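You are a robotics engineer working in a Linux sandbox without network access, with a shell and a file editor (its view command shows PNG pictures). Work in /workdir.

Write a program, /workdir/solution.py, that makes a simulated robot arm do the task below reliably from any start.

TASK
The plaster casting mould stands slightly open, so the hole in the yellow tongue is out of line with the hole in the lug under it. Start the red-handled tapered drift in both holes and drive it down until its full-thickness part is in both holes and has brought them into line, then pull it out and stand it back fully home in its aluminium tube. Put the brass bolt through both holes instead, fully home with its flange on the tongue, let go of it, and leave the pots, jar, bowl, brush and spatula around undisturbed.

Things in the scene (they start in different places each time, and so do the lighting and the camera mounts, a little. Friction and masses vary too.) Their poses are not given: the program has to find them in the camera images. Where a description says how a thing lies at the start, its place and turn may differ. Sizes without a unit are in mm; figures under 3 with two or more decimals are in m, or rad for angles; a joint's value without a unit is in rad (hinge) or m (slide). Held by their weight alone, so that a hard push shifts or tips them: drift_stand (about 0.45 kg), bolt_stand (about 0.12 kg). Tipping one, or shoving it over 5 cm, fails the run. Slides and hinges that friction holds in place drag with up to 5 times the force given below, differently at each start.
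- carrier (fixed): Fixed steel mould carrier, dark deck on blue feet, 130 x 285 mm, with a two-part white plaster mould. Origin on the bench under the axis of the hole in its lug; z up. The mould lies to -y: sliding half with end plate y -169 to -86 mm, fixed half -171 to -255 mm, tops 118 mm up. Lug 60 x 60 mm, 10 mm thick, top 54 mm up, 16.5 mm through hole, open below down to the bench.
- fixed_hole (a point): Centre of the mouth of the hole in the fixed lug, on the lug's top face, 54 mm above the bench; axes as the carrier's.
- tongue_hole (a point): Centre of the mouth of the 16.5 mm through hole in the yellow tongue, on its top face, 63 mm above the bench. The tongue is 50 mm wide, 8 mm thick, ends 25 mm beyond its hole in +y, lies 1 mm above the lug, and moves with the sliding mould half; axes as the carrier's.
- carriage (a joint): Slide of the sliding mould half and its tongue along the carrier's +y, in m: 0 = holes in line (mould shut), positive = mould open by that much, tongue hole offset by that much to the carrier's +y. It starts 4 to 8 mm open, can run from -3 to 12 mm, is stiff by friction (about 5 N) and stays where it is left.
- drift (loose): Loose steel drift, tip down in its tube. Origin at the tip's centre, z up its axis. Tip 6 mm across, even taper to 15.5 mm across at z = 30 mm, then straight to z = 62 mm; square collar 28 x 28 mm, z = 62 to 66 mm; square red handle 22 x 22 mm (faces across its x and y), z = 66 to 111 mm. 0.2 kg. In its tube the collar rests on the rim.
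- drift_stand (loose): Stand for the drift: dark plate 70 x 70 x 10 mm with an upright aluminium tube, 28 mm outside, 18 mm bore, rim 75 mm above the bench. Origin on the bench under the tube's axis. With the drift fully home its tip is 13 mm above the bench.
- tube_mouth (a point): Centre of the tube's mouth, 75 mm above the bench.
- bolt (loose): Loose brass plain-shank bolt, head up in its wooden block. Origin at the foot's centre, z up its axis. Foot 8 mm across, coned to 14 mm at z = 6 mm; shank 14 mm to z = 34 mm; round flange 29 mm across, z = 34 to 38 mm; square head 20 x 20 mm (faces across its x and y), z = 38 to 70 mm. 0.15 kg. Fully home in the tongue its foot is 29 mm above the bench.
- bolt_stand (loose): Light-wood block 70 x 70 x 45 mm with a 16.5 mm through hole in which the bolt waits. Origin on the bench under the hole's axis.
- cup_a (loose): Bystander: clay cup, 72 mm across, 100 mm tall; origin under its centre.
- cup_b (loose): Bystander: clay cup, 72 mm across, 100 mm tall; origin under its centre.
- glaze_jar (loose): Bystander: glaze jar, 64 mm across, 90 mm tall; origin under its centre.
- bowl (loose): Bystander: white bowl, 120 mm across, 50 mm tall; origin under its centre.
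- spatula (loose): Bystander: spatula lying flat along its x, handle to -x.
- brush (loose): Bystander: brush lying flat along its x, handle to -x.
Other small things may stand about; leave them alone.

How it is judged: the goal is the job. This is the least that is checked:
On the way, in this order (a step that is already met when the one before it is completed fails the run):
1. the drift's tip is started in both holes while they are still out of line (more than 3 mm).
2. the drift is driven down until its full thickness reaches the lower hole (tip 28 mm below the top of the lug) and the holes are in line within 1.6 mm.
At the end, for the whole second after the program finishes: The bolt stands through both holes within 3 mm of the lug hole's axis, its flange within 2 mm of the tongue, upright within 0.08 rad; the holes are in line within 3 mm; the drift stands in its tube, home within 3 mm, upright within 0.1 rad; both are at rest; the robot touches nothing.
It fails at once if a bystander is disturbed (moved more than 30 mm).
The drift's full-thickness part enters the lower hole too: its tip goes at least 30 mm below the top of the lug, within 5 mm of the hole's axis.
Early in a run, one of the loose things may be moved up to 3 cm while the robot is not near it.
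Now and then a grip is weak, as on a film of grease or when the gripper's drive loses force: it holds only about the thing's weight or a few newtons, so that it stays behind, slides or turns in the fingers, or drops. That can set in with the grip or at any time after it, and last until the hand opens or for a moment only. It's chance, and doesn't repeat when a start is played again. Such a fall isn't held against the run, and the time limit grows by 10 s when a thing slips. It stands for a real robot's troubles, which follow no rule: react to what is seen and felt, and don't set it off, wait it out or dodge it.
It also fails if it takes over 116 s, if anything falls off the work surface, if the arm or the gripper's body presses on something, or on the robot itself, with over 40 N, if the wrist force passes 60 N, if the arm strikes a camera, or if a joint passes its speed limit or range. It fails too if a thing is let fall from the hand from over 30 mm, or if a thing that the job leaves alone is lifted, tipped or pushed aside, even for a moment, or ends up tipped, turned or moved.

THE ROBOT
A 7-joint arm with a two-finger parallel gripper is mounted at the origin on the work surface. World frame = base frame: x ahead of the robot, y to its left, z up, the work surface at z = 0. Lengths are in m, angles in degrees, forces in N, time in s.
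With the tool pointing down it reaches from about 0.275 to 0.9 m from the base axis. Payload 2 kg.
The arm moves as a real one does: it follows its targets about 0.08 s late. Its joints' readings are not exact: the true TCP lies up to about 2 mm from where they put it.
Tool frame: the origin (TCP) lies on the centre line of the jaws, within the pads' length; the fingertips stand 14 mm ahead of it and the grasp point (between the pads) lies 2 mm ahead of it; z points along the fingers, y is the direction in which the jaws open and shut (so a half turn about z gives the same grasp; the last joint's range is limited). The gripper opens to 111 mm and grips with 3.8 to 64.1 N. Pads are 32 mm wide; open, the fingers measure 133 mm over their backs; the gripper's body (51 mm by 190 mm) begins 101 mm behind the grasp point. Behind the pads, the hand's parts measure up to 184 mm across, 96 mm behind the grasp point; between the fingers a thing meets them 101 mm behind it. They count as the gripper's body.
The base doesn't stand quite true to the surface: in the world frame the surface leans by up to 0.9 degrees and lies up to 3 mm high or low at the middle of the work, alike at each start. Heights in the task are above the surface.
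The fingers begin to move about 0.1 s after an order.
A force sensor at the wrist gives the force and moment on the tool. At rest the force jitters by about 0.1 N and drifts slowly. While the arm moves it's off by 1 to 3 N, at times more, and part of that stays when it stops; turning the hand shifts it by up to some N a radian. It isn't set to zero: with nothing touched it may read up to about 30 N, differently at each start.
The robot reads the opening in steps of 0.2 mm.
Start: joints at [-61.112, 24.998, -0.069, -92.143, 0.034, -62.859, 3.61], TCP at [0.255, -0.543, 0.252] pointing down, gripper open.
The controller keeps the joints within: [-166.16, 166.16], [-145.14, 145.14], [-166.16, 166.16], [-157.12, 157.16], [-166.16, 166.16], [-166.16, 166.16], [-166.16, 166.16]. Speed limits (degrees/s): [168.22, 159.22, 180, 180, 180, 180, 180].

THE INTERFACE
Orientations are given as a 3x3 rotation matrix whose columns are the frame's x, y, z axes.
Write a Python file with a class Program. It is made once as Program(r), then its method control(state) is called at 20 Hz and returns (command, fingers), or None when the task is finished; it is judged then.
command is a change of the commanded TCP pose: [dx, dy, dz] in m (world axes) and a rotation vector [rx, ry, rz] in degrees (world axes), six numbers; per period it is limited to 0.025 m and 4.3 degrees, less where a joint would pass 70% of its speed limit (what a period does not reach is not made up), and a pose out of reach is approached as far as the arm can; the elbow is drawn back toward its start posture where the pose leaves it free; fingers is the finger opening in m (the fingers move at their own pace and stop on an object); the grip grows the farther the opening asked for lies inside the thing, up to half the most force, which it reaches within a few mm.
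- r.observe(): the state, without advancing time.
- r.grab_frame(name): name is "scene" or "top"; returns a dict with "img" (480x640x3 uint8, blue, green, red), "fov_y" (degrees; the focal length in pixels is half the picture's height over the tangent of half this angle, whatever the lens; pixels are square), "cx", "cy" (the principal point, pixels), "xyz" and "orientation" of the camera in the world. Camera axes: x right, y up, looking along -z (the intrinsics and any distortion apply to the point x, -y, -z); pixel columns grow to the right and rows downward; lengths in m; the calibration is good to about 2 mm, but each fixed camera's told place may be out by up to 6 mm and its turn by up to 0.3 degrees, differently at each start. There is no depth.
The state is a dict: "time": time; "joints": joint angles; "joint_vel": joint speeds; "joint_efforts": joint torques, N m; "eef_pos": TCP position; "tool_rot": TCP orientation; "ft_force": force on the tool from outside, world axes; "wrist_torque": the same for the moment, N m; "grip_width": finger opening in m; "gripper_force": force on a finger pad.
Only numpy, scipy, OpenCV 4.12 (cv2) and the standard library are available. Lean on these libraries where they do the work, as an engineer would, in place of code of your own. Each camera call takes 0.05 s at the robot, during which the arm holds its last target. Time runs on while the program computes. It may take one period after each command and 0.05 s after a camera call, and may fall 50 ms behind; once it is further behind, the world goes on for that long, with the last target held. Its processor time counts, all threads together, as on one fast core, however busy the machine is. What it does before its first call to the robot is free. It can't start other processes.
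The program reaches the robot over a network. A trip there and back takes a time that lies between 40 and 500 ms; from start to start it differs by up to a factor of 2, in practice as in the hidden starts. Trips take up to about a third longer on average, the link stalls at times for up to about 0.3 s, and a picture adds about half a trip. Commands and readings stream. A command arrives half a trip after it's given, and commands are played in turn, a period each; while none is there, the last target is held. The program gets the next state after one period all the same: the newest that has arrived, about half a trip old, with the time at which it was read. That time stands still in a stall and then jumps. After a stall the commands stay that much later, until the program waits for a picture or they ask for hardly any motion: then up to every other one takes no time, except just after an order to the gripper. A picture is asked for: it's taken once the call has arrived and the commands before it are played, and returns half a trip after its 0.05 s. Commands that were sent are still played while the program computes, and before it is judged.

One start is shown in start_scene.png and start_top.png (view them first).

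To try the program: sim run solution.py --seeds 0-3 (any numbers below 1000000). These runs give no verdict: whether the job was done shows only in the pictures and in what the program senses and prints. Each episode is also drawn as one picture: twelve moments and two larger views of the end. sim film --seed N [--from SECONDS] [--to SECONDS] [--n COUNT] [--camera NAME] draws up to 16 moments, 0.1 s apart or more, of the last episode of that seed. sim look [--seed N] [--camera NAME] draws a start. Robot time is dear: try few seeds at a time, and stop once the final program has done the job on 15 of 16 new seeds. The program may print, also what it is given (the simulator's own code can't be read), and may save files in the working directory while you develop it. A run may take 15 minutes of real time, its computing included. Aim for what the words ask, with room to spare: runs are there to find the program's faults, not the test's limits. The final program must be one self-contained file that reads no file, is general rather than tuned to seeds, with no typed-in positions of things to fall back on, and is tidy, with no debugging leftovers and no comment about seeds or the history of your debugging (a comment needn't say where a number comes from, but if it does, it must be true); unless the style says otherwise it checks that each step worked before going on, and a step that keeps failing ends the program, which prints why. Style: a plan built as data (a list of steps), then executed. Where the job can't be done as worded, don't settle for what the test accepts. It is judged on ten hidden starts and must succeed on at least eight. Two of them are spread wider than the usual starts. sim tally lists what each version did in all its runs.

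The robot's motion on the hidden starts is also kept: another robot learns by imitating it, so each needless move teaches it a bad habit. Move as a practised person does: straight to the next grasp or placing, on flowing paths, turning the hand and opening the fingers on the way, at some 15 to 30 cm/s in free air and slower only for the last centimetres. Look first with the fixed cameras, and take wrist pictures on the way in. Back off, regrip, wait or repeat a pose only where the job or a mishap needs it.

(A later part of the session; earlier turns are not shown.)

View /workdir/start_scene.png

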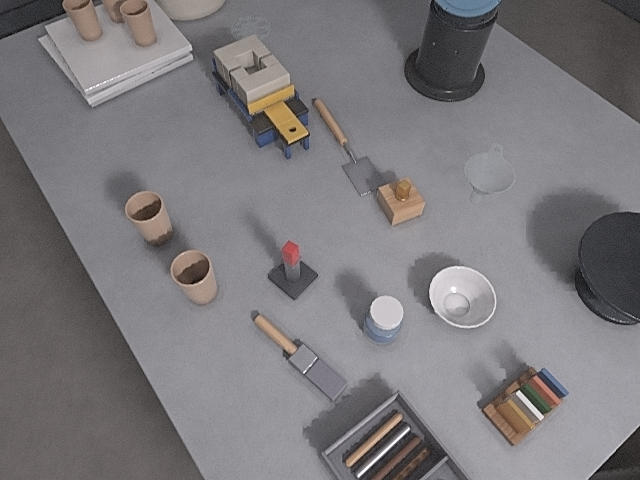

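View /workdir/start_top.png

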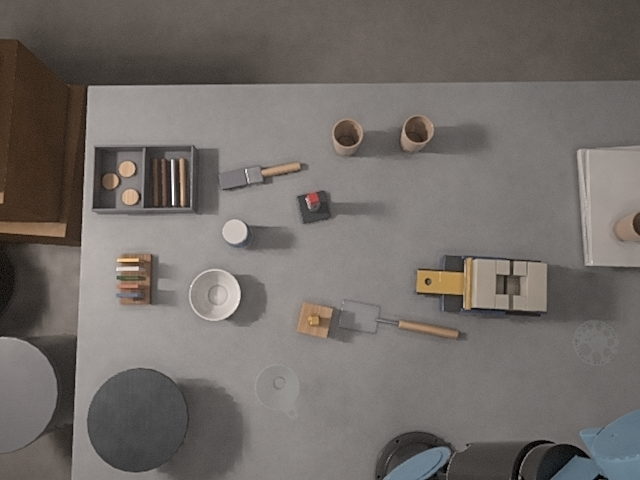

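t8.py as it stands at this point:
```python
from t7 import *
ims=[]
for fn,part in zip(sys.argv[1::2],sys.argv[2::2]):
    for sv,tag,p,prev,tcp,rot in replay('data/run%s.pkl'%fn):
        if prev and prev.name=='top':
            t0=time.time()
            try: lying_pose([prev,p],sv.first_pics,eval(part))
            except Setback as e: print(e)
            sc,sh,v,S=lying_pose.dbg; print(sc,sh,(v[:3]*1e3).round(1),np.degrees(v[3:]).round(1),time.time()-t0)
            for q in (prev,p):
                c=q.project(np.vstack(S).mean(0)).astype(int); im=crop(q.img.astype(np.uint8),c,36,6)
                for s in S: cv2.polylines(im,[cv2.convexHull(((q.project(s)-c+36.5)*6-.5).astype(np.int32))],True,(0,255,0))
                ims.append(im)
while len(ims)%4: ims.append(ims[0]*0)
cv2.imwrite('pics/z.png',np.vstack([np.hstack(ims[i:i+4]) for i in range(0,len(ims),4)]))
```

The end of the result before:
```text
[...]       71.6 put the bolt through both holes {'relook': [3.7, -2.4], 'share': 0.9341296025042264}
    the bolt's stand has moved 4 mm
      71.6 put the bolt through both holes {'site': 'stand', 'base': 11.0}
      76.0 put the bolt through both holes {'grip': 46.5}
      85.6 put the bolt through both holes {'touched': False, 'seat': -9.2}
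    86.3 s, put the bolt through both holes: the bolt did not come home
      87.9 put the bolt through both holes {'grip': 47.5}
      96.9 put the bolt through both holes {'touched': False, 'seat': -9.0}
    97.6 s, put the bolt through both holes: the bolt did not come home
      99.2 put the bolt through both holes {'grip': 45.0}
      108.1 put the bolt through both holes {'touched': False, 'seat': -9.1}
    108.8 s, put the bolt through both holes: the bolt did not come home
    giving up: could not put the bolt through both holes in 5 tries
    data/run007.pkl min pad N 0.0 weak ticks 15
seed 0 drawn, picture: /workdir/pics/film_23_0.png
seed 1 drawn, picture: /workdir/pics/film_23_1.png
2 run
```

```bash
cd /workdir; sim film --seed 0 --from 17 --to 31 --n 16 --camera scene;  sim film --seed 1 --from 35 --to 76 --n 16 --camera scene; python3 - <<'E'
import pickle,numpy as np
np.set_printoptions(suppress=True,linewidth=200)
for f,a,b in(('006',14,31),('007',33,48)):
  log,pics=pickle.load(open('data/run%s.pkl'%f,'rb'))
  for l in log[::8]:
    if a<l[1]<b: print('%.1f'%l[1],(l[2]*1e3).round(),((l[3]-l[2])*1e3).round(),l[4].round(1),round(l[5]*1e3,1),l[7].round())
E
python3 t8.py 006 DRIFT 007 BOLT
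```

```text
picture: /workdir/pics/part_0_0.png
picture: /workdir/pics/part_1_1.png
14.4 [ 423. -154.  220.] [15. 75. -8.] [-5.2 -2.1 -0.1] 44.7 [   2.   18.  -21. -110.    8.  -53.  -23.]
14.7 [ 432. -108.  217.] [ 28. 149. -16.] [-5.4 -3.   0.4] 40.0 [   6.   18.  -17. -111.    4.  -54.  -20.]
15.1 [453.   4. 206.] [ 31. 155. -17.] [-7.4 -3.4  0.5] 40.0 [  17.   21.  -10. -109.   -3.  -59.  -16.]
15.6 [477. 128. 193.] [ 24. 119. -32.] [-5.7 -7.   1.2] 40.0 [  26.   28.   -2. -100.   -8.  -68.  -16.]
15.9 [497. 236. 177.] [  3.  12. -86.] [-4.9 -5.2  2.1] 40.0 [ 33.  36.   5. -90. -13. -77. -20.]
16.4 [501. 247. 111.] [ -0.   1. -56.] [-4.6 -8.1  1.6] 40.0 [ 34.  42.   4. -90. -14. -72. -20.]
16.8 [500. 247.  56.] [ 0.  1. -1.] [-5.3 -6.7  1.1] 40.0 [ 35.  46.   3. -91. -14. -66. -19.]
17.1 [501. 248.  56.] [-0.  0. -1.] [-5.  -7.   2.1] 40.0 [ 35.  46.   2. -91. -14. -66. -19.]
17.5 [501. 249.  56.] [-0.  0. -5.] [ 0.1 -0.3 -0.5] 40.0 [ 36.  46.   2. -91. -13. -66. -20.]
17.9 [501. 249.  54.] [-0.  0. -9.] [ 0.2  0.4 -0.3] 40.0 [ 36.  47.   1. -91. -13. -66. -20.]
18.4 [501. 249.  47.] [ 0.  0. -8.] [ 0.3 -0.2 -0. ] 40.0 [ 36.  47.   1. -91. -12. -65. -20.]
18.8 [501. 249.  41.] [  0.   0. -10.] [0.  0.1 0. ] 40.0 [ 37.  48.   0. -91. -12. -65. -21.]
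19.1 [501. 249.  36.] [ -0.   0. -11.] [ 0.1 -0.2  0.1] 40.0 [ 37.  48.  -0. -91. -12. -64. -21.]
19.6 [501. 248.  26.] [-0.  0. -1.] [0.3 1.9 7.8] 40.0 [ 37.  49.  -1. -91. -12. -63. -21.]
19.9 [501. 249.  25.] [ 0.  0. 35.] [0.8 0.6 1.2] 21.9 [ 37.  49.  -1. -91. -12. -63. -21.]
20.3 [499. 248.  37.] [ 2.  1. 96.] [ 0.2 -0.2 -4.4] 21.9 [ 37.  48.  -1. -90. -11. -64. -21.]
20.8 [501. 249. 115.] [ 0. -1. 86.] [-0.6  0.  -4.3] 21.9 [ 38.  43.  -1. -89. -11. -72. -23.]
21.2 [501. 249. 188.] [ 8. -6. 25.] [ 1.   0.  -2.1] 21.9 [ 38.  38.  -1. -86. -10. -79. -24.]
21.6 [507. 244. 214.] [11. -8. -1.] [-1.2  1.3 -3.3] 21.9 [ 40.  33.  -5. -90. -10. -72. -15.]
22.0 [516. 238. 215.] [12. -8. -2.] [-0.2  2.9 -5.1] 21.9 [  48.   28.  -14. -100.  -13.  -55.    6.]
22.3 [524. 232. 216.] [13. -8. -3.] [ 0.4  3.7 -6.4] 21.9 [  60.   28.  -24. -108.  -20.  -41.   30.]
22.7 [533. 226. 217.] [14. -9. -4.] [ 0.7  3.  -5.6] 21.9 [  74.   34.  -39. -113.  -26.  -29.   55.]
23.1 [540. 223. 215.] [ 12.  -9. -27.] [ 2.8  5.4 -7.5] 21.9 [  88.   52.  -56. -116.  -23.  -18.   80.]
23.5 [548. 216. 213.] [  4.  -3. -38.] [ 4.4  5.6 -7.6] 21.9 [  92.   69.  -63. -114.  -14.  -17.   97.]
23.9 [552. 214. 176.] [-0. -1. -1.] [ 5.4  5.3 -9.1] 21.9 [  92.   78.  -63. -113.  -10.  -17.  107.]
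24.4 [552. 213. 176.] [ 0. -0. -1.] [ 0.  -0.1  0.4] 21.9 [  92.   78.  -63. -113.  -12.  -17.  108.]
24.7 [552. 213. 175.] [ 0.  0. -7.] [-0.1 -0.1  0.6] 21.9 [  92.   77.  -63. -113.  -13.  -17.  109.]
25.1 [552. 213. 173.] [  0.  -0. -10.] [-0.1 -0.2  0.5] 21.9 [  92.   77.  -62. -113.  -14.  -17.  111.]
25.5 [552. 213. 167.] [  0.   0. -10.] [ 0.1 -0.2  0.6] 21.9 [  92.   78.  -62. -113.  -15.  -16.  112.]
25.8 [552. 213. 163.] [  0.   0. -18.] [0.  0.2 0.8] 21.9 [  92.   78.  -62. -113.  -15.  -16.  113.]
26.4 [552. 213. 154.] [  0.  -0. -22.] [ 0.1 -0.5  0.6] 21.9 [  92.   79.  -61. -113.  -16.  -16.  114.]
26.8 [552. 213. 139.] [  0.   1. -22.] [ 0.8 -1.2  1. ] 21.9 [  92.   80.  -60. -113.  -16.  -15.  115.]
27.2 [552. 213. 125.] [  0.   0. -14.] [ 0.6 -0.8  1. ] 21.9 [  92.   82.  -60. -113.  -15.  -14.  117.]
27.6 [552. 213. 112.] [ 0.  0. -1.] [ 0.7 -0.6  0.5] 21.9 [  92.   83.  -59. -113.  -15.  -14.  118.]
27.9 [552. 213. 111.] [-0. -0.  0.] [ 0.3 -0.6  0.6] 21.9 [  92.   83.  -59. -113.  -15.  -14.  118.]
28.3 [552. 213. 112.] [-0. -1. 41.] [-0.2 -0.3  3.7] 23.9 [  92.   83.  -59. -113.  -16.  -14.  118.]
28.7 [552. 213. 119.] [-1. -4. 42.] [-0.9  0.3  2. ] 50.1 [  92.   82.  -59. -113.  -16.  -14.  118.]
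29.1 [552. 213. 161.] [-1. -9.  1.] [-0.  -0.2  2.9] 50.1 [  91.   74.  -61. -117.  -21.   -9.  110.]
29.5 [550. 206. 163.] [-1. -7. -0.] [-3.2  1.   2.7] 50.1 [  85.   60.  -59. -123.  -30.    3.   90.]
29.9 [547. 202. 163.] [ 1. -7.  1.] [-3.9 -1.   3.3] 50.1 [  66.   35.  -39. -123.  -42.   -5.   64.]
30.3 [550. 193. 169.] [-3. -1. -4.] [-4.8 -2.8  4.1] 50.1 [  23.   20.    7. -121.  -29.  -25.   21.]
33.4 [ 417. -168.  220.] [16. 42. -5.] [-0.1 -0.5  2. ] 50.1 [  -8.   16.  -11. -112.    4.  -53.  -21.]
33.7 [ 422. -153.  219.] [ 55. 139. -16.] [-1.  -2.1  2. ] 37.9 [  -7.   16.  -10. -112.    3.  -54.  -17.]
34.2 [466. -39. 206.] [ 53. 137. -16.] [-0.4 -1.2  1. ] 37.9 [   4.   20.   -6. -108.    3.  -58.    1.]
34.6 [510.  72. 193.] [ 42. 108. -31.] [ 1.5 -1.2  1.9] 37.9 [ 11.  27.  -2. -99.   5. -65.  16.]
35.0 [550. 176. 170.] [  2.   5. -79.] [ 1.  -0.7  2.4] 37.9 [ 15.  35.   2. -88.   7. -70.  27.]
35.4 [551. 180. 103.] [  1.   1. -48.] [ 1.6 -0.6  0.8] 37.9 [ 15.  40.   3. -90.   7. -63.  28.]
35.8 [551. 181.  55.] [1. 0. 0.] [ 0.5 -1.6  0.8] 37.9 [ 15.  43.   3. -92.   7. -59.  27.]
36.2 [552. 181.  56.] [-0.  0. -1.] [ 0.4 -1.5  1.4] 37.9 [ 15.  43.   4. -92.   6. -59.  27.]
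36.6 [552. 181.  55.] [ 0.  0. -5.] [-0.1 -0.  -0.2] 37.9 [ 14.  43.   4. -92.   6. -59.  28.]
37.0 [553. 181.  54.] [-1. -0. -9.] [ 0.  -0.2  0.3] 37.9 [ 14.  43.   4. -92.   6. -58.  28.]
37.3 [552. 181.  48.] [ 0.  0. -9.] [ 0.3  0.1 -0.2] 37.9 [ 14.  44.   5. -92.   6. -58.  28.]
37.8 [552. 181.  41.] [  0.   0. -10.] [ 0.1 -0.1 -0.2] 37.9 [ 14.  44.   5. -92.   6. -57.  28.]
38.2 [552. 181.  33.] [-0.  0. -8.] [ 0.5  0.3 -0.2] 37.9 [ 14.  45.   5. -93.   6. -56.  28.]
38.5 [552. 181.  25.] [0. 0. 0.] [ 0.3  0.  -0.1] 37.9 [ 14.  45.   5. -93.   5. -56.  28.]
38.9 [552. 181.  25.] [ 0.  0. 35.] [-0.   0.1 -0.8] 19.8 [ 14.  45.   5. -93.   5. -55.  28.]
39.4 [552. 181.  33.] [-0.  0. 98.] [ 0.3  0.5 -2.2] 19.8 [ 14.  45.   5. -93.   5. -56.  28.]
39.8 [553. 181.  93.] [-13.  12.  90.] [ 0.4  0.9 -0.5] 19.8 [ 14.  40.   5. -91.   5. -62.  29.]
40.2 [553. 181. 167.] [-59.  55.  17.] [ 0.3  0.6 -2.2] 19.8 [ 14.  35.   5. -89.   5. -69.  30.]
40.6 [521. 210. 186.] [-73.  70.  -3.] [-1.1 -0.2 -1.4] 19.8 [  26.   25.   -0. -103.   -1.  -51.   41.]
41.0 [473. 256. 188.] [-72.  68.  -5.] [-1.1  0.8  2.7] 19.8 [  61.   22.  -21. -120.  -27.  -27.   80.]
41.4 [424. 305. 186.] [-65.  60.  -9.] [-3.8  0.9  3. ] 19.8 [ 105.   49.  -55. -127.  -41.  -11.  119.]
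41.8 [381. 344. 182.] [-26.  25. -61.] [-5.7  1.3  0.6] 19.8 [ 122.   77.  -61. -125.  -32.  -15.  133.]
42.2 [355. 370. 149.] [ -0.  -1. -34.] [-5.7  1.5  1.2] 19.8 [ 128.   91.  -58. -120.  -28.  -24.  142.]
42.5 [356. 367. 115.] [-2.  2. -0.] [-5.5  1.5  0.3] 19.8 [ 127.   94.  -55. -119.  -28.  -25.  145.]
43.0 [356. 367. 115.] [-1.  1. -1.] [ 0.1 -0.1 -0.1] 19.8 [ 127.   93.  -55. -119.  -30.  -25.  147.]
43.4 [356. 367. 115.] [-2.  2. -7.] [-0.1  0.3 -0. ] 19.8 [ 127.   92.  -54. -119.  -32.  -25.  148.]
43.8 [356. 366. 111.] [-2.  2. -9.] [0.2 0.4 0.3] 19.8 [ 126.   92.  -54. -119.  -33.  -26.  150.]
44.2 [356. 366. 106.] [ -2.   2. -10.] [0.9 1.1 5.7] 19.8 [ 126.   92.  -53. -119.  -34.  -26.  151.]
44.6 [357. 365. 107.] [ -2.   3. -12.] [ 4.4  4.9 23. ] 19.8 [ 126.   92.  -52. -119.  -35.  -27.  152.]
45.0 [358. 364. 107.] [-0.  0. -0.] [ 6.3  6.8 34.2] 19.8 [ 126.   92.  -52. -119.  -36.  -27.  153.]
45.4 [358. 364. 107.] [-1.  0.  3.] [ 5.3  5.9 30.4] 19.8 [ 126.   92.  -52. -119.  -37.  -28.  154.]
45.8 [359. 364. 106.] [-3. -0. 26.] [-0.   0.1  1.5] 47.1 [ 126.   91.  -52. -120.  -38.  -26.  154.]
46.2 [359. 362. 124.] [-5. -1. 15.] [0.4 0.2 1.4] 50.1 [ 125.   87.  -53. -121.  -39.  -24.  152.]
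46.5 [357. 360. 137.] [-6. -1.  7.] [ 1.1 -0.   2.3] 50.1 [ 118.   65.  -52. -125.  -42.  -19.  140.]
47.0 [353. 358. 143.] [-4. -0.  6.] [ 2.8 -0.3  2.3] 50.1 [  95.   34.  -33. -123.  -35.  -26.  114.]
47.4 [353. 354. 150.] [-4.  3. -0.] [ 5.  -1.7  1.2] 50.1 [  61.   22.   -7. -117.  -10.  -38.   77.]
Traceback (most recent call last):
  File "/workdir/t8.py", line 9, in <module>
    sc,sh,v,S=lying_pose.dbg; print(sc,sh,(v[:3]*1e3).round(1),np.degrees(v[3:]).round(1),time.time()-t0)
              ^^^^^^^^^^^^^^
AttributeError: 'function' object has no attribute 'dbg'
```

View /workdir/pics/part_0_0.png

View /workdir/pics/part_1_1.png

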